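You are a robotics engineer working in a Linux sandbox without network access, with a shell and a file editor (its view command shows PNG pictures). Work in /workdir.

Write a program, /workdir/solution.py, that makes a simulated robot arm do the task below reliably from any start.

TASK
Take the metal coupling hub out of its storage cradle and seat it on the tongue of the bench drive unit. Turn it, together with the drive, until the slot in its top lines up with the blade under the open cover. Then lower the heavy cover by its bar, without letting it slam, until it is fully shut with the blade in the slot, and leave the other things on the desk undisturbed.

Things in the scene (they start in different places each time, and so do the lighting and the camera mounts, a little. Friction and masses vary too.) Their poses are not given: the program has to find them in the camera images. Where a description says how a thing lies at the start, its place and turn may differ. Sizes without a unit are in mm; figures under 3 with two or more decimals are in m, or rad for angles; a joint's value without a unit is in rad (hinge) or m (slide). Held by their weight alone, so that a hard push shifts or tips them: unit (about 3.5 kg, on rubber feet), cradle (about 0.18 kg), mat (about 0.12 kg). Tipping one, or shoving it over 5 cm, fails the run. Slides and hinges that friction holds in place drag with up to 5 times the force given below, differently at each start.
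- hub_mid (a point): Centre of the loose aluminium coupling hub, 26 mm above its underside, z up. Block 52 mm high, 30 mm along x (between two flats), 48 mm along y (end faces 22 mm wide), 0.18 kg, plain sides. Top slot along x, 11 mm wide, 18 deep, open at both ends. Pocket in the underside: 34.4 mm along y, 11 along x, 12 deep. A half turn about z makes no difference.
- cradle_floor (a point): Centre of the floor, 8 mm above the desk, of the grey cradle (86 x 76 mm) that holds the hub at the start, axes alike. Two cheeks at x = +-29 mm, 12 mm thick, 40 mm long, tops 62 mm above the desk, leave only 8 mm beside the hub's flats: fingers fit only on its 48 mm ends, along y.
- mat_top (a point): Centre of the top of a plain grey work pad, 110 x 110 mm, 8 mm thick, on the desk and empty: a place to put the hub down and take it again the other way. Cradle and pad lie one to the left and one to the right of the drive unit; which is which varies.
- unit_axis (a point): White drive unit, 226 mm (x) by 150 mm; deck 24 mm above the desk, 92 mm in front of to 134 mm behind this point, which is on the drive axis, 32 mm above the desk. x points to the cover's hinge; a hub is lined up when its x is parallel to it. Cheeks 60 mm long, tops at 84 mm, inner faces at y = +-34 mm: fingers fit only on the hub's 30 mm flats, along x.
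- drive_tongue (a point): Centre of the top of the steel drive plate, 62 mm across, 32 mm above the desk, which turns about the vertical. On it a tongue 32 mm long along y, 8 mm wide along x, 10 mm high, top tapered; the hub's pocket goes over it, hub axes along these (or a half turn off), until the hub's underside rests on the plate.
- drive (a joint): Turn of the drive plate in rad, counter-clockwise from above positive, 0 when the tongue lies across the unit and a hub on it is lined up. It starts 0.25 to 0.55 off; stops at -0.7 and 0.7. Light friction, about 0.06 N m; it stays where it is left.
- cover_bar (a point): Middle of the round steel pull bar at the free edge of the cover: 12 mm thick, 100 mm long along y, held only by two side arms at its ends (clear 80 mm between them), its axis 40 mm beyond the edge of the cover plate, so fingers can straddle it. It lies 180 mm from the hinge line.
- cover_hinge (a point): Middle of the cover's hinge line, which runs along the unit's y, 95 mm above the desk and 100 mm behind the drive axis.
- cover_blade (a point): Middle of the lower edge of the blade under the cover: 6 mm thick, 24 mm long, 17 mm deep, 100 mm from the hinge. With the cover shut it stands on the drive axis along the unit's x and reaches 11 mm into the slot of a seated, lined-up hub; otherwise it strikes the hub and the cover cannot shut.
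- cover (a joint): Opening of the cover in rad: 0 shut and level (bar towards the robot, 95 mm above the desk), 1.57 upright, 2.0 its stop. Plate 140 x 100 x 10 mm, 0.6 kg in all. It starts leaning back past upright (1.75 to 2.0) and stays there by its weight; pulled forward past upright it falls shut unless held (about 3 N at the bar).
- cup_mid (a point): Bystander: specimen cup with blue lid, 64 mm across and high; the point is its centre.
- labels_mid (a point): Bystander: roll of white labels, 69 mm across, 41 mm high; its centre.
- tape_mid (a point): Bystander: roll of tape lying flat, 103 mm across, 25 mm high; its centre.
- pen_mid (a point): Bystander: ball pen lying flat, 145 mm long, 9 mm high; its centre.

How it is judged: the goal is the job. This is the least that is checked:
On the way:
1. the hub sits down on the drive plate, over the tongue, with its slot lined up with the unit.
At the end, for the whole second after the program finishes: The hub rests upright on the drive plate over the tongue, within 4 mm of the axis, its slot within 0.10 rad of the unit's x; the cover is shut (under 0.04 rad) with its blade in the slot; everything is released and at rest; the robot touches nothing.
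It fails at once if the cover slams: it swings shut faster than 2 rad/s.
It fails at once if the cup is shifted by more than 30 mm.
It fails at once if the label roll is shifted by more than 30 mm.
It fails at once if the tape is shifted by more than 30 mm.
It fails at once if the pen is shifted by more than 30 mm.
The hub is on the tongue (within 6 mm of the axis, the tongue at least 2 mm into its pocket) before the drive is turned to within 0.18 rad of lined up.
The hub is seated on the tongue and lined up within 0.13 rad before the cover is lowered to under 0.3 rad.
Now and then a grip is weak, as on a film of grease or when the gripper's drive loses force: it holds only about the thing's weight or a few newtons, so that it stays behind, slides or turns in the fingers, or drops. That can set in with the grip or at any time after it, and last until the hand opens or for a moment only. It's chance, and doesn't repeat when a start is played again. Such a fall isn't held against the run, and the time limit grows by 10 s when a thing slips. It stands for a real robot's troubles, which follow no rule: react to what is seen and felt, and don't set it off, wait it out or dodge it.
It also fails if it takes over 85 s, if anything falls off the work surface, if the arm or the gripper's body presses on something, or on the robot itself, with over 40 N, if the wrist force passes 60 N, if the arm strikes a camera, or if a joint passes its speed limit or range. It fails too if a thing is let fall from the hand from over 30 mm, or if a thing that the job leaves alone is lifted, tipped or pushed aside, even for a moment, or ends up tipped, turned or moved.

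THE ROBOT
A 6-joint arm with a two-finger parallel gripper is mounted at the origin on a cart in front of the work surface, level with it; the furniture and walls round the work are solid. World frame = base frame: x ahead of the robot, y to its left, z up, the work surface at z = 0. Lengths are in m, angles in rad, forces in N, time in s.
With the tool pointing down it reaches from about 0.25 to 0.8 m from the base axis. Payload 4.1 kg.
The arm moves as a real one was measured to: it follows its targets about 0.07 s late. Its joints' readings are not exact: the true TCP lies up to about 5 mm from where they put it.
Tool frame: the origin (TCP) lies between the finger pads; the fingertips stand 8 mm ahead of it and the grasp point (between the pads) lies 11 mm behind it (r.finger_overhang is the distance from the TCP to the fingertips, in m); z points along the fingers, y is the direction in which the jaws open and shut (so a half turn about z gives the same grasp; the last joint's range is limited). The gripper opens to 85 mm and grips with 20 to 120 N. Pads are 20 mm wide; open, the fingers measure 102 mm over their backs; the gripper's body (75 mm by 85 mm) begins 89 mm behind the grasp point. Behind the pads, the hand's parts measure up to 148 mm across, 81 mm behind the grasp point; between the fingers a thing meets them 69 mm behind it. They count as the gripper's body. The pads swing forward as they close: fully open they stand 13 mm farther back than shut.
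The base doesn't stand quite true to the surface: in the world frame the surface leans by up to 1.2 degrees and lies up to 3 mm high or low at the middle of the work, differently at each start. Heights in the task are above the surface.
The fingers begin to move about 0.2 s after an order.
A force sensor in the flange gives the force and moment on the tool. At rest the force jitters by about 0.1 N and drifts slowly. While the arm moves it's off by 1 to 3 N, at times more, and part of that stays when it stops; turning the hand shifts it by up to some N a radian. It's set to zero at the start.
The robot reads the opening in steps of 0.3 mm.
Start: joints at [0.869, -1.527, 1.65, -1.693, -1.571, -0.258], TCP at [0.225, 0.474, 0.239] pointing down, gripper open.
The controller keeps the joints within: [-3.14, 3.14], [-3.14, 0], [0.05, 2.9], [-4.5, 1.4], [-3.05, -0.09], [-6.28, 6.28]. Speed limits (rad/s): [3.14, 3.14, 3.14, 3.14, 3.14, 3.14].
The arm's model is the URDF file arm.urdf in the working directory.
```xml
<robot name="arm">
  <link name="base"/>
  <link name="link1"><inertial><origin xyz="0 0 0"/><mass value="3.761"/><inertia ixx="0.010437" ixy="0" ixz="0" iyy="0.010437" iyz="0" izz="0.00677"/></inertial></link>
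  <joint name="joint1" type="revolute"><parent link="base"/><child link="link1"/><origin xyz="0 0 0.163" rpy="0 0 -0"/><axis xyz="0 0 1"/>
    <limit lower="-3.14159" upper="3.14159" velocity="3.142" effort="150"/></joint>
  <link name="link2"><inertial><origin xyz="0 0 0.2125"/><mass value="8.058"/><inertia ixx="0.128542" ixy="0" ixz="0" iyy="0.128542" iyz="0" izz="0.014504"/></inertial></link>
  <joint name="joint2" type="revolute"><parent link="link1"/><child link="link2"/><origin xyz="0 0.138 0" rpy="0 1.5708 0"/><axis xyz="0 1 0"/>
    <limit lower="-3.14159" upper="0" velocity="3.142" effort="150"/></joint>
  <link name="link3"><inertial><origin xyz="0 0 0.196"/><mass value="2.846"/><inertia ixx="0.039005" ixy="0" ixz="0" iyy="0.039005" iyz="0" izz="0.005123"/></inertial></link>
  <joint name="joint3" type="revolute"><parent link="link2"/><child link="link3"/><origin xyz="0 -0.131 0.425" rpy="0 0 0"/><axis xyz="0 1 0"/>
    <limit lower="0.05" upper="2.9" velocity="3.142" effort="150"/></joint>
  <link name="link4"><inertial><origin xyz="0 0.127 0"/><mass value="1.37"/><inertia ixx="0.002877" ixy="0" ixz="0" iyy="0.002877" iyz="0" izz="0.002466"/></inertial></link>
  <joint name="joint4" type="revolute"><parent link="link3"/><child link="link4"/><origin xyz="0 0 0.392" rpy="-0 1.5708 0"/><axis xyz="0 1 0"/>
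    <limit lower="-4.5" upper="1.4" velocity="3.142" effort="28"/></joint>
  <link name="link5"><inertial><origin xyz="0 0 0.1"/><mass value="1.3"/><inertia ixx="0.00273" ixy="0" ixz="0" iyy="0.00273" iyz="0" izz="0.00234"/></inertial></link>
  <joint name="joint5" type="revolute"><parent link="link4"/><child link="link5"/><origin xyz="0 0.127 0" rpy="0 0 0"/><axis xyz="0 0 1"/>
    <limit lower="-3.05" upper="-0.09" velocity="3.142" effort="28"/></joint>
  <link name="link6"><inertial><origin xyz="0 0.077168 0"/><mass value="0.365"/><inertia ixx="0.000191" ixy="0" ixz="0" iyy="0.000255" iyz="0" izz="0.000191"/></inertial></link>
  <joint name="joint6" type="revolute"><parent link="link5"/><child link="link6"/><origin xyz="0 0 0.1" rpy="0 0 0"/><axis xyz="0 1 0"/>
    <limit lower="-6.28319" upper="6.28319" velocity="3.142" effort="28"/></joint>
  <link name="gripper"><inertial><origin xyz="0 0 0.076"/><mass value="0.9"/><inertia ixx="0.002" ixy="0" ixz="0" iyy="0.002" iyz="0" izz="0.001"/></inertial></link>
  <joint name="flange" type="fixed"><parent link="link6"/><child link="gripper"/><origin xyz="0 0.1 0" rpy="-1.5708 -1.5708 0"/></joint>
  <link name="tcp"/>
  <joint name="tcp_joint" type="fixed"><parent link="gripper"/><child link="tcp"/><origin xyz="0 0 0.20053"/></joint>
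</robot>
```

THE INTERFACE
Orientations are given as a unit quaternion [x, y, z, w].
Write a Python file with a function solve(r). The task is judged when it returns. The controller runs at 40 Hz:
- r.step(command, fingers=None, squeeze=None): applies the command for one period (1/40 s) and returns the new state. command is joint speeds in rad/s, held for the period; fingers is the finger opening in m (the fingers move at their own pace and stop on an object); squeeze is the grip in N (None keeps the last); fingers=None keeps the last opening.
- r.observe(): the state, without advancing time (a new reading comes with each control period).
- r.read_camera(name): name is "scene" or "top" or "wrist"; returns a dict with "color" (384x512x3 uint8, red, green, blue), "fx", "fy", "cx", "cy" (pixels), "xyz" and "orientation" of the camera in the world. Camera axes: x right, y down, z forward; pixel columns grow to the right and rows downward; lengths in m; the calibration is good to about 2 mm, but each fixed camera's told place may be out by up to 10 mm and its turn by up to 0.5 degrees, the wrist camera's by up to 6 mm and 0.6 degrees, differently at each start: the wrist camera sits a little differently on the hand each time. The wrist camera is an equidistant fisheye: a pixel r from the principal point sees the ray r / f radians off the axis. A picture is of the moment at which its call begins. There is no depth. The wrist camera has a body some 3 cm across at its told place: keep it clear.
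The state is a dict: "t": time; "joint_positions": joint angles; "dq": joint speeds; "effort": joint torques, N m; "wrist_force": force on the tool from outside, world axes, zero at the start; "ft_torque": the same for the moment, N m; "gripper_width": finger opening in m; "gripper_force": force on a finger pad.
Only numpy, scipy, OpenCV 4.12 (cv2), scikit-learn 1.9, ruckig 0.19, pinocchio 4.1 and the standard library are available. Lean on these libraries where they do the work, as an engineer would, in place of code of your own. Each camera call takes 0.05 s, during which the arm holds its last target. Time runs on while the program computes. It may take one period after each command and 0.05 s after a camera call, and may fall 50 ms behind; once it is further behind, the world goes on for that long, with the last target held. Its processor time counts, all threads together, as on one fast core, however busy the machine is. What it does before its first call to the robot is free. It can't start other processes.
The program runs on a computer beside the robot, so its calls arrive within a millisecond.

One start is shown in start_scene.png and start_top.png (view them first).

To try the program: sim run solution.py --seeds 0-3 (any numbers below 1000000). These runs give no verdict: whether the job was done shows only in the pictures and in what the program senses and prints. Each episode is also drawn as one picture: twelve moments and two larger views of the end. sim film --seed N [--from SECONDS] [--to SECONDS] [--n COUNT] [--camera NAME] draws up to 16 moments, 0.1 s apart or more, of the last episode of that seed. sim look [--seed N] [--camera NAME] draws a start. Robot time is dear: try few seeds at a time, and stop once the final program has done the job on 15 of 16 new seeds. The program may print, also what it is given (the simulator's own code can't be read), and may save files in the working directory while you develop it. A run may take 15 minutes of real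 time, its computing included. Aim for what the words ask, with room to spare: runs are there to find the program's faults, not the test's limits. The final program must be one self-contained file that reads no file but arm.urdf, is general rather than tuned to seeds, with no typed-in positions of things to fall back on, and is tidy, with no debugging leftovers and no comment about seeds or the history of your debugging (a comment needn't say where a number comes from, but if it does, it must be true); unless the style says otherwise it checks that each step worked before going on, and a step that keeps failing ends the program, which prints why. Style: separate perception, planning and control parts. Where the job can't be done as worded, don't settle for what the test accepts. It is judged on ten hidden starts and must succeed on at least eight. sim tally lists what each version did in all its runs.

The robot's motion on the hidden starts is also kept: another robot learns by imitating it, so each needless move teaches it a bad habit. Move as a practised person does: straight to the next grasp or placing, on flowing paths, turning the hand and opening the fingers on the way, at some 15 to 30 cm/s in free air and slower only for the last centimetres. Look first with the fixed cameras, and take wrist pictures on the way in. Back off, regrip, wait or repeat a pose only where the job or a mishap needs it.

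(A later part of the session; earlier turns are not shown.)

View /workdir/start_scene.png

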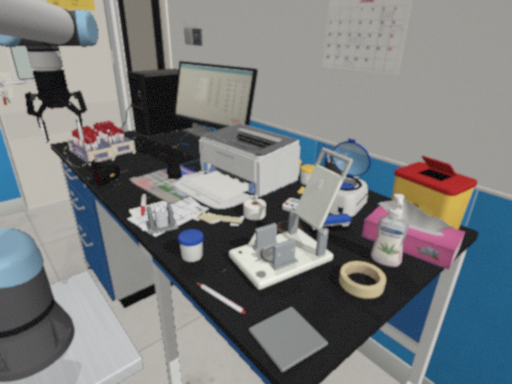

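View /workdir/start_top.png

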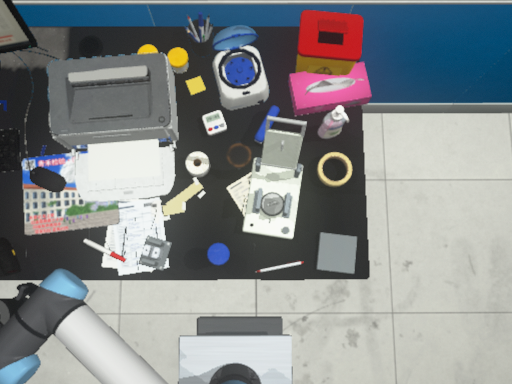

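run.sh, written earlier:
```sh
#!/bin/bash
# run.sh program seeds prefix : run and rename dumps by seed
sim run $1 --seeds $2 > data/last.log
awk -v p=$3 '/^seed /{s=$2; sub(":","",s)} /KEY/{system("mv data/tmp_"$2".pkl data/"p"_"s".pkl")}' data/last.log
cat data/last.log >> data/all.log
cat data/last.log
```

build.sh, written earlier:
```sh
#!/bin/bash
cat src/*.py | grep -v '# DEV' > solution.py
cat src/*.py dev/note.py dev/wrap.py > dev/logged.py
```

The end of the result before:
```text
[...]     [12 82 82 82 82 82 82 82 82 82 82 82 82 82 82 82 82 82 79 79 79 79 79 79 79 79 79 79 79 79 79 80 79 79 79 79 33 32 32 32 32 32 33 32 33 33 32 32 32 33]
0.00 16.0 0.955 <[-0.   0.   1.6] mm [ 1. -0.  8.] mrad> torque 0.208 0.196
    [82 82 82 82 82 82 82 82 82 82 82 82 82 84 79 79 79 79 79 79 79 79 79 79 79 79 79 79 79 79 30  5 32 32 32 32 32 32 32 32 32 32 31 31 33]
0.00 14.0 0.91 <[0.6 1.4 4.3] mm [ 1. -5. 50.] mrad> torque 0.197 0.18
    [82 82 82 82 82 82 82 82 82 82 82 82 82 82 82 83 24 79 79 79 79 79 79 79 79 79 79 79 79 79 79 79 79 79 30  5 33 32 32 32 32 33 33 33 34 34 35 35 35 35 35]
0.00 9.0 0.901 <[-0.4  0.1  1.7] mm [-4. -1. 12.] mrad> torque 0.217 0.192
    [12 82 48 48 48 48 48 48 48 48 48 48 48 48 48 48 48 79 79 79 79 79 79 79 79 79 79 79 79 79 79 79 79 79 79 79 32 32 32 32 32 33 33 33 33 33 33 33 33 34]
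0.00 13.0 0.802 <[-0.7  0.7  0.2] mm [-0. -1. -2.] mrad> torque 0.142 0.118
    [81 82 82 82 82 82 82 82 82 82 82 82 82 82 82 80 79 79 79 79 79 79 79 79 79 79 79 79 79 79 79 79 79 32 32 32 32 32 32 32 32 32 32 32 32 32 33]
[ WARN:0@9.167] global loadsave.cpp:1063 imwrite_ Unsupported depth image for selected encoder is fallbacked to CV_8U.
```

```bash
cd /workdir; python3 - <<'E'
import re
def sub(s,a,b):
    assert a in s,a
    return s.replace(a,b)
def between(s,a,b,new): return s[:s.index(a)]+new+s[s.index(b):]
p='src/0_head.py';s=open(p).read()
s=sub(s,'''def fold(''','''def about_middle(motion):
    """The same motion of the hub's frame, made about the hub's middle."""
    return shift(*HUB_MIDDLE) * motion * shift(*-HUB_MIDDLE)


def resting(spot, attitude):
    """The hub with this attitude, lying on a level surface with its middle over the spot."""
    height = abs(attitude.rotation[2]) @ HUB_SIZE / 2
    return shift(*spot) * shift(z=height) * attitude * shift(*-HUB_MIDDLE)


def fold(''')
open(p,'w').write(s)

p='src/1_perception.py';s=open(p).read()
s=sub(s,"def hub_shape():\n",'''def hub_shape(corners):
    """The upright corners are faint and lie close together, so they can be left out."""
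''')
s=sub(s,'''52), 4),
                      line((t * 15, s * 20, 0), (t * 15, s * 20, 52), 10),
                      line((t * 11, s * 24, 0), (t * 11, s * 24, 52), 6)]
''','''52), 4)]
            if corners:
                edges += [line((t * x, s * y, 0), (t * x, s * y, 52), 6)
                          for x, y in ((15, 20), (11, 24))]
''')
s=sub(s,"HUB = hub_shape()\n","HUB = hub_shape(corners=False)\nFALLEN_HUB = hub_shape(corners=True)\n")
s=sub(s,'''(leave > 0)).any(1)
''','''(leave > 0)).any(1)

    def distance(self, pose, points):
        """How near the world points come to the thing at this pose; negative inside it."""
        local = ((points - pose.translation) @ pose.rotation)[:, None]
        return np.maximum(self.boxes[..., 0] - local, local - self.boxes[..., 1]).max(2).min()
''')
s=sub(s,'''def open_pads_shape''','''def round_shape(radius, height, hole=None):
    edges = [disc(0, 0, height, radius, 48, bright=True)]
    if hole:
        edges += [disc(0, 0, height, hole, 32, bright=False)]
    halves = [radius * np.array([np.cos(a), np.sin(a)]) for a in np.linspace(0.2, 1.37, 5)]
    return Shape(edges, [(-x, x, -y, y, 0, height) for x, y in halves])


def open_pads_shape''')
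s=sub(s,"OPEN_PADS = ","CUP, LABELS, TAPE = round_shape(32, 64), round_shape(34.5, 41, 13), round_shape(51.5, 25, 38)\nOPEN_PADS = ")
s=between(s,"def refine(","def turned(",'''def agreement(views, shape, pose):
    """How strong the pictures' edges are along the shape's, from 0 to 1."""
    strengths = [view.edge_profiles(placed(edges, pose), 1)[3].max(1) for view in views
                 if len(edges := view.visible_edges(shape, pose))]
    strength = np.concatenate([[], *strengths])
    return np.sum(np.tanh(np.maximum(strength, 0) / 0.08)) / max(len(strength), 50 * len(views))


def refine(views, shape, guess, spread, screens=(), reaches=(3, 1.5)):
    """Fit a pose to the pictures' edges. Spread is how far the guess may be off, along and
    about its own axes. The score is the share of edge samples that found their edge."""
    seen = [(view, edges) for view in views
            if len(edges := view.visible_edges(shape, guess, screens)) >= 20]
    if not seen:
        return Match(guess, 0.0)
    pivot = shift(*seen[0][1][:, :3].mean(0))

    def pose_at(change):
        change = change * spread
        return guess * pivot * pin.SE3(pin.exp3(change[3:]), change[:3]) * pivot.inverse()

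    def misses(change, pixels, normals):
        pose = pose_at(change)
        model = np.vstack([view.project(edges[:, :3] @ pose.rotation.T + pose.translation)
                           for view, edges in seen])
        return ((model - pixels) * normals).sum(1)

    def cost(change, pixels, normals, found):
        return np.concatenate([misses(change, pixels, normals) * found, 0.4 * change])

    change = np.zeros(6)
    for reach in reaches:
        nearest = [view.nearest_edges(placed(edges, pose_at(change)), reach) for view, edges in seen]
        pixels, normals, found = map(np.concatenate, zip(*nearest))
        change = least_squares(cost, change, args=(pixels, normals, found), loss="soft_l1",
                               f_scale=reach / 6, max_nfev=8, xtol=1e-3).x
    return Match(pose_at(change), np.mean(found & (abs(misses(change, pixels, normals)) < 0.8)))


''')
s=s.replace("refine(view, ","refine([view], ")
s=between(s,"ON_DESK =","def calibrate_mount",'''# How far a guess may be off, along and about its axes.
ON_DESK = np.array([5 * MM, 5 * MM, 5 * MM, 0.01, 0.01, 0.1])
STANDING = np.array([5 * MM, 5 * MM, 1 * MM, 1e-4, 1e-4, 0.1])
FROM_AFAR = np.array([5 * MM, 5 * MM, 0.1 * MM, 0.001, 0.001, 0.1])
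TUMBLED = np.array([10 * MM, 10 * MM, 10 * MM, 0.2, 0.2, 0.2])


''')
s=between(s,"def find_held_hub","def find_drive_angle",'''def find_held_hub(view, expected, hand, screens=()):
    """The hub between the fingers. It may have slid or rolled between the pads and twisted
    a little, but the pads keep it from leaning towards either of them."""
    _, jaws, fingers = abs(hand.rotation.T @ expected.rotation).round(1)
    spread = np.r_[[3 * MM] * 3, 1e-4 + 0.01 * jaws + 0.05 * fingers]
    match = refine([view], HUB, expected, spread, screens)
    if match.score < 0.75:
        middle = hand * shift(*hand.actInv(expected.act(HUB_MIDDLE)))
        guesses = [middle * shift(z=slide) * turn("y", roll) * middle.inverse() * expected
                   for slide in np.arange(-18, 31, 6) * MM for roll in (-0.3, -0.15, 0, 0.15, 0.3)]
        rough = ranked(search(view, HUB, guesses, 8 * MM, 1 * MM, screens))[:3]
        spread[3:] += 0.05 * jaws
        match = best([match] + [refine([view], HUB, m.pose, spread, screens) for m in rough])
    note("held", match.score, expected.inverse() * match.pose)  # DEV
    return match


def find_fallen_hub(views, spot):
    """The hub anywhere round a spot on the desk, on any face and on top of anything,
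    from two pictures."""
    faces = [(turn("x", 0), np.pi / 2), (turn("x", np.pi), np.pi / 2),
             (turn("x", np.pi / 2), np.pi), (turn("y", np.pi / 2), np.pi)]
    guesses = [resting(spot + (0, 0, 15 * MM), turn("z", yaw) * face)
               for face, limit in faces for yaw in np.arange(-limit, limit, np.pi / 16)]
    candidates = []
    for view in views:
        for match in ranked(search(view, FALLEN_HUB, guesses, 0.12, 1.5 * MM))[:8]:
            ray = view.eye - match.pose.act(HUB_MIDDLE)
            along_ray = [shift(*ray * rise / ray[2]) * match.pose
                         for rise in np.arange(-20, 75, 5) * MM]
            candidates.append(best(Match(pose, agreement(views, FALLEN_HUB, pose))
                                   for pose in along_ray))

    def settle(guess):
        match = refine(views, FALLEN_HUB, guess, TUMBLED, reaches=(4, 2.5, 1.5))
        return Match(match.pose, match.score * agreement(views, FALLEN_HUB, match.pose))

    fits = ranked(settle(match.pose) for match in ranked(candidates)[:8])
    fits += [settle(match.pose * about_middle(turn(axis, lean)))
             for match in fits[:2] for axis in "xyz" for lean in (-0.3, 0.3)]
    note("fallen", [m.score for m in ranked(fits)], best(fits).pose, best(fits).pose.rotation[2])  # DEV
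    return best(fits)


def find_bystanders(shot, desk):
    """(shape, pose) of cup, label roll and tape in the top camera's picture."""
    plain = View(shot, told_pose(shot))
    red, _, blue = cv2.split(shot["color"])
    blueness = View({**shot, "color": cv2.merge([cv2.subtract(blue, red)] * 3)}, plain.pose)
    return [(shape, search(view, shape, [desk], (0.25, 0.4), 3 * MM)[0].pose)
            for view, shape in ((blueness, CUP), (plain, LABELS), (plain, TAPE))]


''')
s=s[:s.index("def find_cover_angle")]+'''def find_cover_angle(view, unit, low, high):
    """The opening between low and high at which bar and plate best match the picture."""
    bar = line((-BAR_REACH / MM, -40, 0), (-BAR_REACH / MM, 40, 0), 5)

    def outline(opening):
        pose = cover_pose(unit, opening)
        x, _, z = pose.actInv(view.eye) + (BAR_REACH, 0, 0)
        aside = np.array([-z, 0, x, 0, 0, 0, 0]) * BAR_THICKNESS / 2 / np.hypot(x, z)
        return placed(np.vstack([COVER.edges, bar + aside, bar - aside]), pose)

    openings = np.arange(low, high, 0.005)
    strength = view.edge_profiles(np.vstack([outline(angle) for angle in openings]), 0)[3].max(1)
    scores = (strength / (strength + 0.08)).reshape(len(openings), -1).mean(1)
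    note("cover", openings[scores.argmax()], scores.max(), scores[abs(openings - openings[scores.argmax()]) > .03].max())  # DEV
    if scores.max() < 0.3:
        raise Mishap("the cover is not seen")
    return openings[scores.argmax()]


'''
open(p,'w').write(s)

p='src/2_planning.py';s=open(p).read()
s=sub(s,"def route(",'''def is_upright(hub):
    return hub.rotation[2, 2] > 0.8


def is_seated(hub, unit):
    """Whether the hub stands on the drive plate, which it can only do over the tongue."""
    x, y, z = unit.actInv(hub.translation)
    return np.hypot(x, y) < 3.5 * MM and abs(z) < 4 * MM and hub.rotation[2, 2] > 0.995


def grasp_from_above(hub, obstacles, preferred_yaw):
    """The grasp on a fallen hub that leaves the hand the most room, and the hub axis
    along which its jaws shut. The flats of an upright hub save a regrip."""
    options = []
    for across in np.flatnonzero(abs(hub.rotation[2]) < 0.6):
        boxes = hand_shape(HUB_SIZE[across] + FINGER_ROOM).boxes
        lattice = np.array(list(product(np.linspace(0, 1, 4), repeat=3)))
        points = np.vstack([box[:, 0] + lattice * np.ptp(box, axis=1) for box in boxes])
        points = np.vstack([points - (0, 0, back * MM) for back in (-6, 20, 45)])
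        for sense, lean, shallow in product((1, -1), (0, -0.3, 0.3), (0, 8 * MM, 16 * MM)):
            jaws = sense * hub.rotation[:, across]
            ahead = np.cross(jaws, (0, 0, -1))
            ahead /= np.linalg.norm(ahead)
            grasp = pin.SE3(np.c_[ahead, jaws, np.cross(ahead, jaws)], hub.act(HUB_MIDDLE))
            if np.cos(yaw_of(grasp) - preferred_yaw) < 0:
                continue
            half = abs(grasp.rotation[:, 2] @ hub.rotation) @ HUB_SIZE / 2
            past_middle = min(half - 11 * MM, 7 * MM) - shallow
            if half + past_middle < 14 * MM:
                continue
            grasp = grasp * turn("y", lean) * shift(z=past_middle - fingertip_reach(HUB_SIZE[across]))
            hand = points @ grasp.rotation.T + grasp.translation
            room = min(shape.distance(pose, hand) for shape, pose in obstacles)
            merit = min(room, 8 * MM) - 0.2 * shallow - 8 * MM * abs(lean) - 10 * MM * abs(jaws[2])
            merit += (2 * MM, 0, -2 * MM)[across]
            if room > 0:
                options.append((merit, grasp, across))
    if not options:
        raise Mishap("the fingers have no room round the hub")
    note("grasp", *max(options, key=lambda option: option[0]))  # DEV
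    return max(options, key=lambda option: option[0])[1:]


def tipping_frame(mat, unit):
    """On the mat, with x pointing round the robot's base away from the unit: the side to
    which the hand can lean freely."""
    (x, y, _), (unit_x, unit_y, _) = mat.translation, unit.translation
    bearing = np.arctan2(y, x)
    away = np.sign(bearing - np.arctan2(unit_y, unit_x))
    return shift(*mat.translation) * turn("z", bearing + away * np.pi / 2)


def tipping_grasp(hub, frame):
    """A grasp that leans 45 degrees to the frame's x, and the hub axis of its jaws. Half a
    turn of the wrist then brings to the top whatever face of the hub looks that way."""
    sideways = frame.rotation[:, 1] @ hub.rotation
    across = abs(sideways).argmax()
    x, y, _ = hub.rotation[:, across] * np.sign(sideways[across])
    middle = shift(*hub.act(HUB_MIDDLE)) * shift(z=4 * MM) * turn("z", np.arctan2(-x, y))
    return pointing_down(middle * turn("y", np.pi / 4), np.pi) * shift(z=-1 * MM), across


def mat_placing(hand, held, mat, unit):
    """The hand's pose that lays the held hub on the mat on its lowest face: if upright,
    with the camera ahead, or else ready to be tipped up."""
    hub = hand * held
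    axis = abs(hub.rotation[2]).argmax()
    up = hub.rotation[:, axis] * np.sign(hub.rotation[2, axis])
    levelling = Rotation.align_vectors([(0, 0, 1)], [up])[0].as_matrix()
    attitude = pin.SE3(levelling @ hub.rotation, np.zeros(3))
    if is_upright(attitude):
        yaw = yaw_of(unit) - yaw_of(hand)
    elif axis == 2:
        yaw = fold(2 * (yaw_of(tipping_frame(mat, unit)) - yaw_of(attitude))) / 2
    else:
        x, y, _ = attitude.rotation[:, 2]
        yaw = yaw_of(tipping_frame(mat, unit)) - np.arctan2(y, x)
    return resting(mat.translation, turn("z", yaw) * attitude) * held.inverse()


def search_poses(unit, spot):
    """Two hand poses, clear of the cover, from which the camera looks down on a spot."""
    x, y, _ = level(unit).actInv(spot)
    return [pointing_down(level(unit) * shift(min(x - 80 * MM, 0), y + side, 0.13), 0)
            for side in (45 * MM, -45 * MM)]


def route(''')
s=sub(s,"BAR_DEPTH =","FINGER_ROOM = 16 * MM               # how much wider than a fallen hub the fingers open\nBAR_DEPTH =")
open(p,'w').write(s)
p='src/0_head.py';s=open(p).read()
s=sub(s,"import dataclass\n","import dataclass\nfrom itertools import product\n");open(p,'w').write(s)

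p='src/3_control.py';s=open(p).read()
s=between(s,"class Slipped","class Progress","")
s=sub(s,"raise Slipped(","raise Mishap(")
s=sub(s,"            self.give_way(self.felt + drag * onward)\n",'''            for axis, gain in zip(arc.bar(opening).rotation.T, (0.3 * MM, 0.7 * MM)):
                self.give_way(axis * (axis @ self.felt), gain)
''')
s=sub(s,"    def twist(",'''    def feel_to(self, goal):
        """Go slowly to a goal among things that are not exactly known; stop at any touch."""
        self.unloaded = self.force
        self.start(goal, 3 * TOUCH_SPEED)
        while self.strokes:
            self.tick()
            if np.linalg.norm(self.felt) > 6.0:
                self.stop_here()
                raise Mishap("the fingers met something on their way to the hub")

    def twist(''')
open(p,'w').write(s)
E
cat > src/4_job.py <<'E'
# ======================================================================================
# The job
# ======================================================================================

HUB_SQUEEZE = 80.0
BAR_SQUEEZE = 30.0
LINED_UP = 0.05                     # greatest turn of the slot that is accepted
SHUT = 0.05                         # the blade meeting the hub's top would stop the cover at 0.11
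TRIES = 4


class Job:
    """Each step returns the step to take next, or raises a Mishap."""

    def __init__(self, robot):
        self.robot, self.kinematics = robot, Kinematics()
        self.arm = Arm(robot, self.kinematics)

        self.top_shot = robot.read_camera("top")
        top = View(self.top_shot, told_pose(self.top_shot))
        self.unit, self.cradle, self.mat = find_layout(top)
        self.cover_opening = find_cover_angle(top, self.unit, 1.7, 2.05)
        self.top_error = shift()

        shot = robot.read_camera("wrist")
        self.told_mount = self.arm.pose.inverse() * told_pose(shot)
        self.mount = calibrate_mount(shot, self.told_mount)

        self.hub = self.cradle          # in the world, while it is not held
        self.held = None                # in the tool frame, while it is
        # The camera leads on the way from the mat to the unit, so it sees the tongue first.
        self.camera_side = -np.sign(self.unit.actInv(self.mat.translation)[1])
        self.seating_yaw = yaw_of(self.unit) + self.camera_side * np.pi / 2

    def run(self):
        step, failures = self.take_from_cradle, Counter()
        while step:
            note("STEP", step.__name__)  # DEV
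            try:
                step = step()
            except Mishap as mishap:
                print(f"{step.__name__}: {mishap}")
                failures[step] += 1
                if failures[step] == TRIES:
                    raise GiveUp(f"{step.__name__} failed {TRIES} times") from mishap
                at_cover = step in (self.take_bar, self.lower_cover, self.find_cover)
                step = self.find_cover if at_cover else self.find_hub

    # ---- shared moves and looks ----

    def look(self):
        """A wrist picture, and the hand's pose at that moment."""
        fingers = hand_shape(self.arm.opening + 2 * MM)
        shot = self.robot.read_camera("wrist")
        hand = told_pose(shot) * self.told_mount.inverse()
        return View(shot, hand * self.mount, fisheye=True, screens=[(fingers, hand)]), hand

    def look_with_hub(self):
        """A wrist picture and the held hub's pose; measures anew how it sits in the hand."""
        view, hand = self.look()
        hub = find_held_hub(view, hand * self.held, hand, [(UNIT, self.unit)]).sure("hub")
        self.held = hand.inverse() * hub
        view.screens.append((HUB, hub))
        return view, hub

    def look_at_drive(self):
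        """Measure the held hub and the unit in one picture; returns the hub's pose."""
        view, hub = self.look_with_hub()
        self.unit = refine([view], UNIT, self.unit, ON_DESK).sure("unit")
        return hub

    def grip_hub(self, across):
        held = self.arm.goal.inverse() * self.hub
        self.arm.grip(HUB_SIZE[across], HUB_SQUEEZE)
        self.held = held

    def lift_over_to(self, goal, blend):
        arm = self.arm
        if goal.translation[2] > arm.goal.translation[2]:
            arm.move(at_height(arm.goal, goal.translation[2]), blend=40 * MM)
        arm.follow(route(self.unit, arm.goal, goal), blend)

    def cover_arc(self):
        return CoverArc(self.unit, self.camera_side, self.kinematics, self.arm.joints)

    # ---- the steps ----

    def take_from_cradle(self):
        arm = self.arm
        arm.fingers = 72 * MM
        grasp = hub_grasp(self.hub, ENDS, yaw_of(self.unit))
        arm.follow(route(self.unit, arm.goal, shift(z=100 * MM) * grasp), 60 * MM)
        arm.move(shift(z=60 * MM) * grasp, NEAR_SPEED, 4 * MM)
        view, _ = self.look()
        cradle = locate(view, FULL_CRADLE, self.cradle, 35 * MM, 0.2).sure("cradle", 0.5)
        # The top camera is out by about the same for everything on the desk.
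        self.top_error = error = shift(*(cradle.translation - self.cradle.translation)[:2])
        self.cradle, self.unit, self.mat = level(cradle), error * self.unit, error * self.mat
        arm.start(hub_grasp(self.cradle * shift(z=50 * MM), ENDS, yaw_of(grasp)), NEAR_SPEED)
        arm.tick()
        hub = locate(view, HUB, self.cradle, 8 * MM, 0.1, [(CRADLE, cradle)], STANDING)
        self.hub = hub.sure("hub")
        arm.move(hub_grasp(self.hub, ENDS, yaw_of(grasp)), NEAR_SPEED, 8 * MM)
        self.grip_hub(ENDS)
        return self.put_on_mat

    def put_on_mat(self):
        arm = self.arm
        put = mat_placing(arm.goal, self.held, self.mat, self.unit)
        upright = is_upright(put * self.held)
        self.lift_over_to(shift(z=CARRY_HEIGHT - REST_HEIGHT) * put, 50 * MM)
        arm.move(shift(z=35 * MM) * put, blend=4 * MM)
        view, _ = self.look_with_hub() if upright else self.look()
        self.mat = locate(view, MAT, self.mat, 20 * MM, 0.05).sure("mat", 0.5)
        put = mat_placing(arm.goal, self.held, self.mat, self.unit)
        arm.move(shift(z=5 * MM) * put, NEAR_SPEED, 2 * MM)
        if not arm.touch_down(12 * MM, 3.5) and upright:
            # In a weak grip the hub slides up between the pads before any force is felt.
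            _, hub = self.look_with_hub()
            if self.mat.actInv(hub.translation)[2] > 4 * MM:
                raise Mishap("the hub did not meet the mat")
        self.hub, self.held = arm.pose * self.held, None
        note("on mat", self.mat.inverse() * self.hub)  # DEV
        arm.release(70 * MM)
        return self.regrip if upright else self.tip_up

    def regrip(self):
        """Turn the open fingers round the standing hub, from its ends to its flats."""
        arm = self.arm
        arm.move(hub_grasp(level(self.hub), FLATS, self.seating_yaw), blend=35 * MM)
        arm.fingers = 50 * MM
        arm.run_on(3 * MM)
        view, _ = self.look()
        self.hub = locate(view, HUB, level(self.hub), 8 * MM, 0.1, spread=STANDING).sure("hub")
        arm.move(hub_grasp(self.hub, FLATS, yaw_of(arm.goal)), NEAR_SPEED, 8 * MM)
        self.grip_hub(FLATS)
        return self.seat

    def seat(self):
        arm = self.arm
        short = self.unit * shift(0, -self.camera_side * 35 * MM, CARRY_HEIGHT - PLATE_HEIGHT)
        self.lift_over_to(hub_grasp(short, FLATS, self.seating_yaw), 0.5 * MM)
        view, hub = self.look_with_hub()
        self.unit = locate(view, UNIT, self.unit, 20 * MM, 0.05).sure("unit")
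        arm.tick()
        tongue = self.unit * turn("z", find_drive_angle(view, self.unit))
        if hub.rotation[:, 0] @ tongue.rotation[:, 0] < 0:
            tongue = tongue * turn("z", np.pi)
        for height, blend in ((62 * MM, 12 * MM), (TONGUE_HEIGHT + 6 * MM, 1 * MM)):
            arm.move(tongue * shift(z=height) * self.held.inverse(), NEAR_SPEED, blend)
        self.look_at_drive()
        for x, y in ((0, 0), (0, 1), (0, -1), (1, 0), (-1, 0)):
            aim = self.unit.rotation.T @ tongue.rotation @ (x, y, 0) * 1.5 * MM
            at = self.unit.actInv((arm.goal * self.held).translation)
            arm.start(shift(*self.unit.rotation @ (aim - at * (1, 1, 0))) * arm.goal, NEAR_SPEED)
            touched = arm.touch_down(at[2] + 4 * MM, 7.0)
            note("seat", at * 1e3, touched, self.unit.inverse() * arm.pose * self.held)  # DEV
            if touched and is_seated(arm.pose * self.held, self.unit):
                return self.line_up
            hub = self.look_at_drive()
            if is_seated(hub, self.unit):
                return self.line_up
            rise = TONGUE_HEIGHT + 4 * MM - self.unit.actInv(hub.translation)[2]
            arm.move(shift(z=rise) * arm.goal, NEAR_SPEED)
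        raise Mishap("the hub did not go over the tongue")

    def line_up(self):
        arm = self.arm
        hub = arm.pose * self.held
        for _ in range(TRIES):
            # The tongue trails in its pocket and, left under load, flicks the freed hub
            # back. A little further and back again leaves it slack.
            angle = -fold(yaw_of(self.unit.inverse() * hub))
            arm.twist(self.unit, angle + 0.06 * np.sign(angle))
            arm.twist(self.unit, -0.06 * np.sign(angle))
            arm.tick()
            hub = self.look_at_drive()
            note("lined", self.unit.inverse() * hub)  # DEV
            if abs(fold(yaw_of(self.unit.inverse() * hub))) < 0.7 * LINED_UP:
                break
        if not is_seated(hub, self.unit):
            raise Mishap("the hub does not rest on the drive plate")
        self.hub, self.held = hub, None
        arm.release(44 * MM)
        view, _ = self.look()
        self.hub = locate(view, HUB, hub, 3 * MM, 0.1, [(UNIT, self.unit)], STANDING).sure("hub")
        note("RELEASED", self.unit.inverse() * self.hub, fold(yaw_of(self.unit.inverse() * self.hub)))  # DEV
        if abs(fold(yaw_of(self.unit.inverse() * self.hub))) > LINED_UP:
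            raise Mishap("the slot is not lined up")
        self.camera_side = np.sign(yaw_of(self.unit.inverse() * arm.goal))
        arm.move(shift(z=60 * MM) * arm.goal, blend=40 * MM)
        return self.take_bar

    def take_bar(self):
        arm, arc = self.arm, self.cover_arc()
        arm.fingers = 38 * MM
        waypoints = arc.approach(self.cover_opening)
        if arm.goal.translation[2] > arc.bar(self.cover_opening).translation[2] + 20 * MM:
            waypoints = waypoints[-1:]
        arm.follow(waypoints, 1 * MM)
        view, _ = self.look()
        self.cover_opening = find_cover_angle(view, self.unit, self.cover_opening - 0.2, 2.05)
        arm.move(arc.grasp(self.cover_opening), NEAR_SPEED, 8 * MM)
        arm.grip(BAR_THICKNESS, BAR_SQUEEZE)
        return self.lower_cover

    def lower_cover(self):
        arm, arc = self.arm, self.cover_arc()
        reached = arm.swing(arc, self.cover_opening, 0.035, creep=0.085)
        note("SHUT", reached, arc.last_lean)  # DEV
        if reached > SHUT:
            self.cover_opening = reached
            raise Mishap(f"the cover is held up at {reached:.2f} rad")
        arm.release(30 * MM)
        arm.move(shift(z=25 * MM) * arm.goal * shift(z=-45 * MM))
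        if self.measure_cover(0.4) > SHUT:
            raise Mishap("the cover did not stay shut")
        print("Done: the hub is seated and lined up, and the cover is shut.")
        return None

    def measure_cover(self, widest):
        view, _ = self.look()
        unit = locate(view, UNIT, self.unit, 10 * MM, 0.0, [(COVER, cover_pose(self.unit, 0))])
        return find_cover_angle(view, unit.pose if unit.score > 0.6 else self.unit, -0.05, widest)

    # ---- steps after a mishap ----

    def find_hub(self):
        """Start afresh from the mat if the hub is still held; or else look where it lies."""
        arm = self.arm
        if arm.held_width is not None:
            return self.put_on_mat
        if self.held is not None:
            self.hub, self.held = arm.lost_at * self.held, None
        spot = at_height(self.hub, self.unit.translation[2] - PLATE_HEIGHT).translation
        arm.release(max(arm.opening + 8 * MM, 30 * MM))
        views = []
        for pose in sorted(search_poses(self.unit, spot),
                           key=lambda pose: np.linalg.norm(pose.translation - arm.goal.translation)):
            self.lift_over_to(pose, 30 * MM)
            arm.fingers = 85 * MM
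            arm.run_on()
            views.append(self.look()[0])
            views[-1].screens += [(UNIT, self.unit), (CRADLE, self.cradle)]
        unit = locate(views[0], UNIT, self.unit, 20 * MM, 0.05)
        self.hub = find_fallen_hub(views, spot).sure("hub", 0.3)
        return self.pick_up

    def pick_up(self):
        arm = self.arm
        desk = at_height(level(self.unit), 0.0)
        obstacles = [(UNIT, self.unit), (CRADLE, self.cradle), (MAT, self.mat),
                     (COVER, cover_pose(self.unit, self.cover_opening))]
        obstacles += [(shape, self.top_error * pose)
                      for shape, pose in find_bystanders(self.top_shot, desk)]
        preferred_yaw = (yaw_of(self.unit) + self.seating_yaw) / 2
        grasp, across = grasp_from_above(self.hub, obstacles, preferred_yaw)
        arm.fingers = HUB_SIZE[across] + FINGER_ROOM
        arm.follow(route(self.unit, arm.goal, grasp * shift(z=-90 * MM)), 20 * MM)
        arm.move(grasp * shift(z=-45 * MM), NEAR_SPEED, 3 * MM)
        arm.feel_to(grasp)
        self.grip_hub(across)
        if across != FLATS or not is_upright(self.hub):
            return self.put_on_mat
        return self.line_up if is_seated(self.hub, self.unit) else self.seat

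    def tip_up(self):
        """Give the hub on the mat a quarter turn towards upright."""
        arm = self.arm
        grasp, across = tipping_grasp(self.hub, tipping_frame(self.mat, self.unit))
        arm.fingers = 75 * MM
        arm.move(shift(z=60 * MM) * arm.goal, blend=15 * MM)
        arm.move(shift(z=20 * MM) * grasp * shift(z=-50 * MM), blend=5 * MM)
        arm.feel_to(grasp)
        self.grip_hub(across)
        tipped = grasp * turn("z", np.pi) * self.held
        put = resting(self.mat.translation, pin.SE3(tipped.rotation, np.zeros(3))) * self.held.inverse()
        arm.move(shift(z=50 * MM) * grasp, blend=15 * MM)
        arm.move(shift(z=40 * MM) * put, blend=20 * MM)
        arm.move(shift(z=6 * MM) * put, NEAR_SPEED, 1 * MM)
        arm.touch_down(14 * MM, 3.5)
        self.hub, self.held = arm.pose * self.held, None
        arm.release(75 * MM)
        arm.move(shift(z=30 * MM) * arm.goal * shift(z=-50 * MM), blend=15 * MM)
        return self.find_hub

    def find_cover(self):
        """Open the cover again if it is held up; or else look where it was left."""
        arm, arc = self.arm, self.cover_arc()
        if arm.held_width is not None:
            self.cover_opening = arm.swing(arc, self.cover_opening, 1.9)
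            arm.release(38 * MM)
            arm.move(arc.approach(self.cover_opening)[1], blend=5 * MM)
            arm.move(at_height(hub_grasp(self.unit, FLATS, yaw_of(arm.goal)),
                               arm.goal.translation[2]), blend=40 * MM)
            return self.find_hub
        arm.release(38 * MM)
        arm.move(arm.goal * shift(z=-45 * MM), blend=5 * MM)
        arm.move(arc.approach(np.pi / 2)[0])
        self.cover_opening = self.measure_cover(2.05)
        if self.cover_opening < 0.3:
            raise GiveUp("the cover came down without being held")
        return self.take_bar


def solve(r):
    try:
        Job(r).run()
    except (GiveUp, Mishap) as reason:
        print(f"Stopped: {reason}")
E
python3 - <<'E'
def sub(s,a,b):
    assert a in s,a
    return s.replace(a,b)
p='/workdir/src/0_head.py';s=open(p).read();s=sub(s,"from dataclasses","from collections import Counter\nfrom dataclasses");open(p,'w').write(s)
p='/workdir/src/3_control.py';s=open(p).read()
s=sub(s,"self.held_width = None\n            self.halt","self.held_width, self.lost_at = None, self.pose\n            self.halt")
s=sub(s,"self.held_width = None\n        self.force","self.held_width = self.lost_at = None\n        self.force")
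s=sub(s,"        clear = min(","        opening = min(opening, 85 * MM)\n        clear = min(")
s=sub(s,'''        self.strokes.append(Stroke(self.goal, goal, speed, turn_speed))
''','''        rotation = pin.log3(goal.rotation @ self.goal.rotation.T)
        spin = rotation @ self.goal.rotation[:, 2]
        if abs(spin) > 2 and abs(self.joints[5] + spin) > 4:    # unwind the last joint instead
            rotation *= 1 - 2 * np.pi / np.linalg.norm(rotation)
        offset = goal.translation - self.goal.translation
        self.strokes.append(Stroke(offset, rotation, speed, turn_speed))
''')
s=sub(s,'''start, end, speed, turn_speed):
        self.offset = end.translation - start.translation
        self.rotation = pin.log3(end.rotation @ start.rotation.T)
''','''offset, rotation, speed, turn_speed):
        self.offset, self.rotation = offset, rotation
''')
open(p,'w').write(s)
p='/workdir/src/4_job.py';s=open(p).read()
s=sub(s,'''            views[-1].screens += [(UNIT, self.unit), (CRADLE, self.cradle)]
        unit = locate(views[0], UNIT, self.unit, 20 * MM, 0.05)
''','''        if np.linalg.norm(spot - self.unit.translation) < 0.15:
            unit = best(locate(view, UNIT, self.unit, 20 * MM, 0.05) for view in views)
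            self.unit = unit.sure("unit", 0.5)
        for view in views:
            view.screens += [(UNIT, self.unit), (CRADLE, self.cradle)]
''')
open(p,'w').write(s)
E
cat > dev/hook.py <<'E'

# test only: open the fingers for a moment, DELAY s after grip number GRIP closed
_H={'n':0,'was':False,'t':None}
def HOOK(log,f,q):
    if not log['trace']: return f,q
    st=log['trace'][-1][1];g,delay=PLAN['%d'%(log['pics'][0][1]['xyz'][0]*1e8)]
    on=st['gripper_force']>20
    if on and not _H['was']:
        _H['n']+=1
        if _H['n']==g:_H['t']=st['t']+delay
    _H['was']=on
    if _H['t'] and _H['t']<=st['t']<_H['t']+.3:
        return _H.setdefault('w',st['gripper_width']+.006),q
    return f,q
E
cat > dev/drop.py <<'E'
import sys,pickle,os
plan={};seeds=[]
for a in sys.argv[1:]:
    s,g,d=a.split(':');seeds.append(s);plan['%d'%(pickle.load(open(f'data/start_{s}.pkl','rb'))['top']['xyz'][0]*1e8)]=(int(g),float(d))
open('dev/forced_drop.py','w').write(open('dev/logged.py').read()+f'PLAN={plan}\n'+open('dev/hook.py').read())
os.system(f'dev/run.sh dev/forced_drop.py {",".join(seeds)} drop | grep -v -e " arc " -e KEY -e locate -e layout -e printed')
E
dev/build.sh; python3 dev/drop.py 0:1:0.05 2:1:0.7 3:1:1.9 5:2:1.0
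```

```text
seed 0: ran (31.3 s, 2.05 s of it while the program computed)
  peaks (forces smoothed over 0.04 s; joint_speed as a share of its limit): {'wrist_N': 20.56, 'joint_speed': 0.57}
    0.00 cover 1.83 0.86 0.748
    0.00 STEP take_from_cradle
    5.17 grip 44.744 82.047 [-0.785 -0.008  8.73 ]
    5.17 STEP put_on_mat
    put_on_mat: the grip was lost
    5.97 STEP find_hub
    7.97 fallen [0.913 0.902 0.901 0.887 0.702 0.581 0.543 0.515 0.447 0.386 0.382 0.361 0.289 0.289 0.288 0.26  0.256 0.255 0.215 0.212] <[ 549.  -322.6    9.9] mm [ 11. -17. 541.] mrad> [0.019 0.007 1.   ]
    7.97 STEP pick_up
    7.97 grasp 0.008 <[ 548.7 -323.    32.8] mm [-3021.  -838.     3.] mrad> 1.0
    12.32 grip 44.744 82.138 [-0.762  0.782  6.89 ]
    12.32 STEP put_on_mat
    15.18 held 0.916 <[-0.9 -0.1  0.1] mm [ 0. 13.  1.] mrad>
    16.07 on mat <[0.3 0.2 1.1] mm [ -1.  -9. 330.] mrad>
    16.35 STEP regrip
    18.00 grip 25.991 79.801 [-0.242 -0.257  8.526]
    18.00 STEP seat
    19.62 held 0.893 <[-0.2  1.  -1.2] mm [18. -0. -2.] mrad>
    19.70 drive 0.41 22.668 3.48 1.0
    20.65 held 0.919 <[ 0.  -0.1 -0.1] mm [-3.  0. -1.] mrad>
    21.70 seat [ 0.926  0.223 15.392] 1.0 <[ 0.3 -0.3  0.6] mm [ -6.  -1. 408.] mrad>
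    21.70 STEP line_up
    23.00 held 0.924 <[ 0.  -0.1  0.4] mm [ 0. -0. -0.] mrad>
    23.00 lined <[-0.4 -0.3  1.6] mm [-3.  9. -1.] mrad>
    23.32 RELEASED <[-0.4 -0.9  1.9] mm [-3.  9.  5.] mrad> 0.005
    23.65 STEP take_bar
    24.98 cover 1.835 0.581 0.58
    25.93 grip 9.541 31.279 [-0.175  0.057  1.359]
    25.93 STEP lower_cover
    28.98 SHUT 0.0 0.4
    29.95 cover 0.04 0.446 0.397
    Done: the hub is seated and lined up, and the cover is shut.
seed 2: ran (65.17 s, 5.64 s of it while the program computed)
  peaks (forces smoothed over 0.04 s; joint_speed as a share of its limit): {'wrist_N': 24.12, 'joint_speed': 0.78}
    0.00 cover 1.845 0.839 0.737
    0.00 STEP take_from_cradle
    4.86 grip 44.744 81.803 [0.154 0.363 8.956]
    4.86 STEP put_on_mat
    put_on_mat: the grip was lost
    6.31 STEP find_hub
    8.16 fallen [0.918 0.91  0.904 0.852 0.693 0.693 0.667 0.628 0.623 0.54  0.457 0.414 0.413 0.394 0.394 0.346 0.346 0.345 0.316 0.31 ] <[ 615.5 -167.2   52.4] mm [-2482. -1905.   -39.] mrad> [ 0.027  0.005 -1.   ]
    8.16 STEP pick_up
    8.16 grasp 0.005 <[ 615.8 -166.5   39.2] mm [-1911.  2489.    -6.] mrad> 1.0
    13.03 grip 43.099 82.445 [0.698 0.268 8.278]
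    13.03 STEP put_on_mat
    16.26 on mat <[ 0.8  0.4 53.1] mm [-1003. -2970.     8.] mrad>
    16.53 STEP tip_up
    19.58 grip 43.428 82.634 [-0.733 -0.018  7.628]
    23.76 STEP find_hub
    26.83 fallen [0.7   0.693 0.691 0.689 0.687 0.679 0.677 0.596 0.546 0.445 0.445 0.404 0.364 0.335 0.333 0.327 0.317 0.313 0.295 0.16 ] <[452.6 184.5  26.8] mm [ 977. 1307. -930.] mrad> [-0.999  0.047  0.017]
    26.83 STEP pick_up
    26.83 grasp 0.008 <[461.2 160.   26.7] mm [-2529.  1798.   -42.] mrad> 1.0
    31.50 grip 43.099 80.017 [-0.238  0.128 12.459]
    31.50 STEP put_on_mat
    35.12 on mat <[ 21.2 -15.5  16.7] mm [-1839.   635.  1865.] mrad>
    35.40 STEP tip_up
    39.80 grip 42.441 81.613 [0.117 0.352 7.413]
    44.02 STEP find_hub
    47.05 fallen [0.914 0.909 0.901 0.9   0.896 0.896 0.879 0.778 0.333 0.289 0.283 0.255 0.251 0.248 0.233 0.229 0.226 0.226 0.174 0.171] <[461.1 161.1  11.5] mm [   42.     6. -1240.] mrad> [-0.027  0.029  0.999]
    47.05 STEP pick_up
    47.05 grasp 0.01 <[460.6 160.2  36.9] mm [-3072.  -513.     7.] mrad> 0.0
    51.49 grip 26.32 78.631 [-0.661 -0.406 10.153]
    51.49 STEP seat
    53.42 held 0.988 <[ 0.1 -1.2  1.5] mm [-16.  -0.  -2.] mrad>
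    53.49 drive 0.45 12.146 2.421 1.0
    54.44 held 0.988 <[ 0.1 -0.5 -0.5] mm [-3. -0.  2.] mrad>
    55.47 seat [ 0.299  0.605 15.224] 1.0 <[ 0.3 -0.3  0.9] mm [    1.     3. -2690.] mrad>
    55.47 STEP line_up
    56.82 held 0.974 <[-0.1  1.4  1.4] mm [13. -0.  0.] mrad>
    56.82 lined <[ 0.3 -1.4  3. ] mm [   5.   -1. 3140.] mrad>
    57.14 RELEASED <[ 0.3 -1.8  3.4] mm [   5.   -1. 3136.] mrad> -0.005
    57.47 STEP take_bar
    58.82 cover 1.85 0.647 0.604
    59.77 grip 9.541 31.211 [0.015 0.098 1.284]
    59.77 STEP lower_cover
    62.84 SHUT -0.001 0.5
    63.82 cover 0.025 0.539 0.501
    Done: the hub is seated and lined up, and the cover is shut.
seed 3: ran (56.12 s, 6.07 s of it while the program computed)
  peaks (forces smoothed over 0.04 s; joint_speed as a share of its limit): {'wrist_N': 16.43, 'joint_speed': 0.72}
    0.00 cover 1.98 0.836 0.747
    0.00 STEP take_from_cradle
    5.04 grip 44.744 82.096 [-0.189  0.216  8.534]
    5.04 STEP put_on_mat
    put_on_mat: the grip was lost
    7.69 STEP find_hub
    9.64 fallen [0.672 0.669 0.648 0.642 0.572 0.497 0.493 0.487 0.485 0.477 0.421 0.417 0.406 0.377 0.361 0.36  0.355 0.352 0.287 0.214] <[444.8 102.6  23.6] mm [1505.  531.  601.] mrad> [0.044 0.999 0.007]
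    9.64 STEP pick_up
    9.64 grasp 0.007 <[461.9  83.3  23.2] mm [-2697.  1206.   380.] mrad> 0.0
    14.38 grip 26.32 78.833 [-1.551 -1.271 11.968]
    14.38 STEP put_on_mat
    put_on_mat: the grip was lost
    15.01 STEP find_hub
    17.33 fallen [0.692 0.679 0.672 0.562 0.553 0.547 0.522 0.52  0.499 0.488 0.484 0.465 0.463 0.449 0.434 0.38  0.372 0.282 0.251 0.249] <[447.2 103.4  24.8] mm [1492.  562.  566.] mrad> [0.001 1.    0.005]
    17.33 STEP pick_up
    17.33 grasp 0.008 <[464.3  84.   24.3] mm [-2724.  1231.   411.] mrad> 0.0
    21.98 grip 25.991 78.704 [-1.957 -1.372 12.504]
    21.98 STEP put_on_mat
    25.53 on mat <[ 17.8 -19.2  25.1] mm [  664. -1803. -1791.] mrad>
    25.81 STEP tip_up
    30.31 grip 25.662 81.632 [-0.34  -0.444  4.629]
    34.66 STEP find_hub
    37.68 fallen [0.912 0.912 0.91  0.901 0.89  0.885 0.881 0.881 0.414 0.303 0.29  0.265 0.263 0.256 0.224 0.216 0.198 0.188 0.186 0.174] <[425.3 211.6   6. ] mm [  8.  -7. 449.] mrad> [0.008 0.006 1.   ]
    37.68 STEP pick_up
    37.68 grasp 0.01 <[425.2 211.4  31.3] mm [-2654.  1668.    -7.] mrad> 0.0
    42.42 grip 26.32 78.798 [-0.489  0.538  8.651]
    42.42 STEP seat
    44.09 held 0.828 <[ 0.  -1.6  1.6] mm [-3. -0. -1.] mrad>
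    44.17 drive 0.44 10.044 2.059 1.0
    45.12 held 0.791 <[-0.1  0.1 -0.3] mm [-2. -0.  1.] mrad>
    46.17 seat [ 0.7    0.451 15.982] 1.0 <[ 0.  -0.3  1.1] mm [ -7. -10. 443.] mrad>
    46.17 STEP line_up
    47.52 held 0.861 <[ 0.  -0.3  0.3] mm [-3. -0.  1.] mrad>
    47.52 lined <[-0.4 -0.2  1.5] mm [-10.   7.   2.] mrad>
    47.84 RELEASED <[-0.6 -0.8  2. ] mm [-10.   7.   8.] mrad> 0.008
    48.17 STEP take_bar
    49.52 cover 2.015 0.632 0.468
    50.49 grip 9.541 31.191 [-2.332  0.278  1.744]
    50.49 STEP lower_cover
    53.79 SHUT -0.003 0.35
    54.77 cover 0.04 0.443 0.423
    Done: the hub is seated and lined up, and the cover is shut.
seed 5: ran (31.92 s, 6.8 s of it while the program computed)
  peaks (forces smoothed over 0.04 s; joint_speed as a share of its limit): {'wrist_N': 42.26, 'joint_speed': 0.57}
    0.00 cover 1.9 0.861 0.754
    0.00 STEP take_from_cradle
    2.98 grip 44.744 80.143 [-0.694 -1.232 12.905]
    2.98 STEP put_on_mat
    5.85 held 0.825 <[-0.4 -0.1 -1. ] mm [0. 4. 1.] mrad>
    6.83 on mat <[ 0.3 -0.2  1.2] mm [-0.  7. 78.] mrad>
    7.10 STEP regrip
    8.75 grip 25.991 80.031 [-0.213  0.108  7.359]
    8.75 STEP seat
    10.20 held 0.392 <[ -1.8  -0.9 -24.7] mm [278.  11. -70.] mrad>
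    seat: the hub is not seen where it should be
    10.20 STEP find_hub
    10.20 STEP put_on_mat
    put_on_mat: the grip was lost
    10.50 STEP find_hub
    12.90 fallen [0.332 0.299 0.269 0.266 0.261 0.253 0.252 0.248 0.244 0.234 0.215 0.213 0.207 0.191 0.179 0.175 0.165 0.157 0.154 0.153] <[496.4 -14.1  15.5] mm [  891. -1349. -1048.] mrad> [0.317 0.947 0.051]
    12.90 STEP pick_up
    pick_up: the fingers have no room round the hub
    12.90 STEP find_hub
    16.18 fallen [0.419 0.348 0.327 0.322 0.316 0.304 0.294 0.291 0.281 0.267 0.263 0.259 0.256 0.255 0.251 0.246 0.23  0.226 0.219 0.207] <[ 495.5 -109.5   34.1] mm [  22. 1546.   28.] mrad> [-0.999  0.032  0.025]
    16.18 STEP pick_up
    16.18 grasp 0.004 <[ 521.5 -109.4   34. ] mm [-3110.    -6.     0.] mrad> 1.0
    pick_up: the fingers met something on their way to the hub
    20.26 STEP find_hub
    22.73 fallen [0.37  0.354 0.316 0.307 0.296 0.291 0.29  0.282 0.277 0.276 0.272 0.262 0.26  0.26  0.257 0.252 0.238 0.183 0.181 0.155] <[ 541.5 -113.6   60.6] mm [ 1246. -1255. -1381.] mrad> [-0.117  0.993 -0.008]
    22.73 STEP pick_up
    22.73 grasp 0.009 <[ 515.7 -110.3   59.8] mm [-3018.   186.   -11.] mrad> 0.0
    26.78 grip 8.554 78.432 [-5.378 12.83  16.235]
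    pick_up: the fingers stopped at 9 mm, not 30
    26.78 STEP find_hub
    29.03 fallen [0.413 0.386 0.372 0.372 0.366 0.349 0.347 0.334 0.332 0.317 0.278 0.278 0.265 0.257 0.249 0.232 0.225 0.201 0.153 0.149] <[ 557.2 -121.5   19. ] mm [-2208.    67.  2138.] mrad> [-0.999 -0.019 -0.031]
    29.03 STEP pick_up
    pick_up: the fingers have no room round the hub
    Stopped: pick_up failed 4 times
seed 0 drawn, picture: /workdir/pics/film_40_0.png
seed 2 drawn, picture: /workdir/pics/film_40_2.png
seed 3 drawn, picture: /workdir/pics/film_40_3.png
seed 5 drawn, picture: /workdir/pics/film_40_5.png
4 run
```

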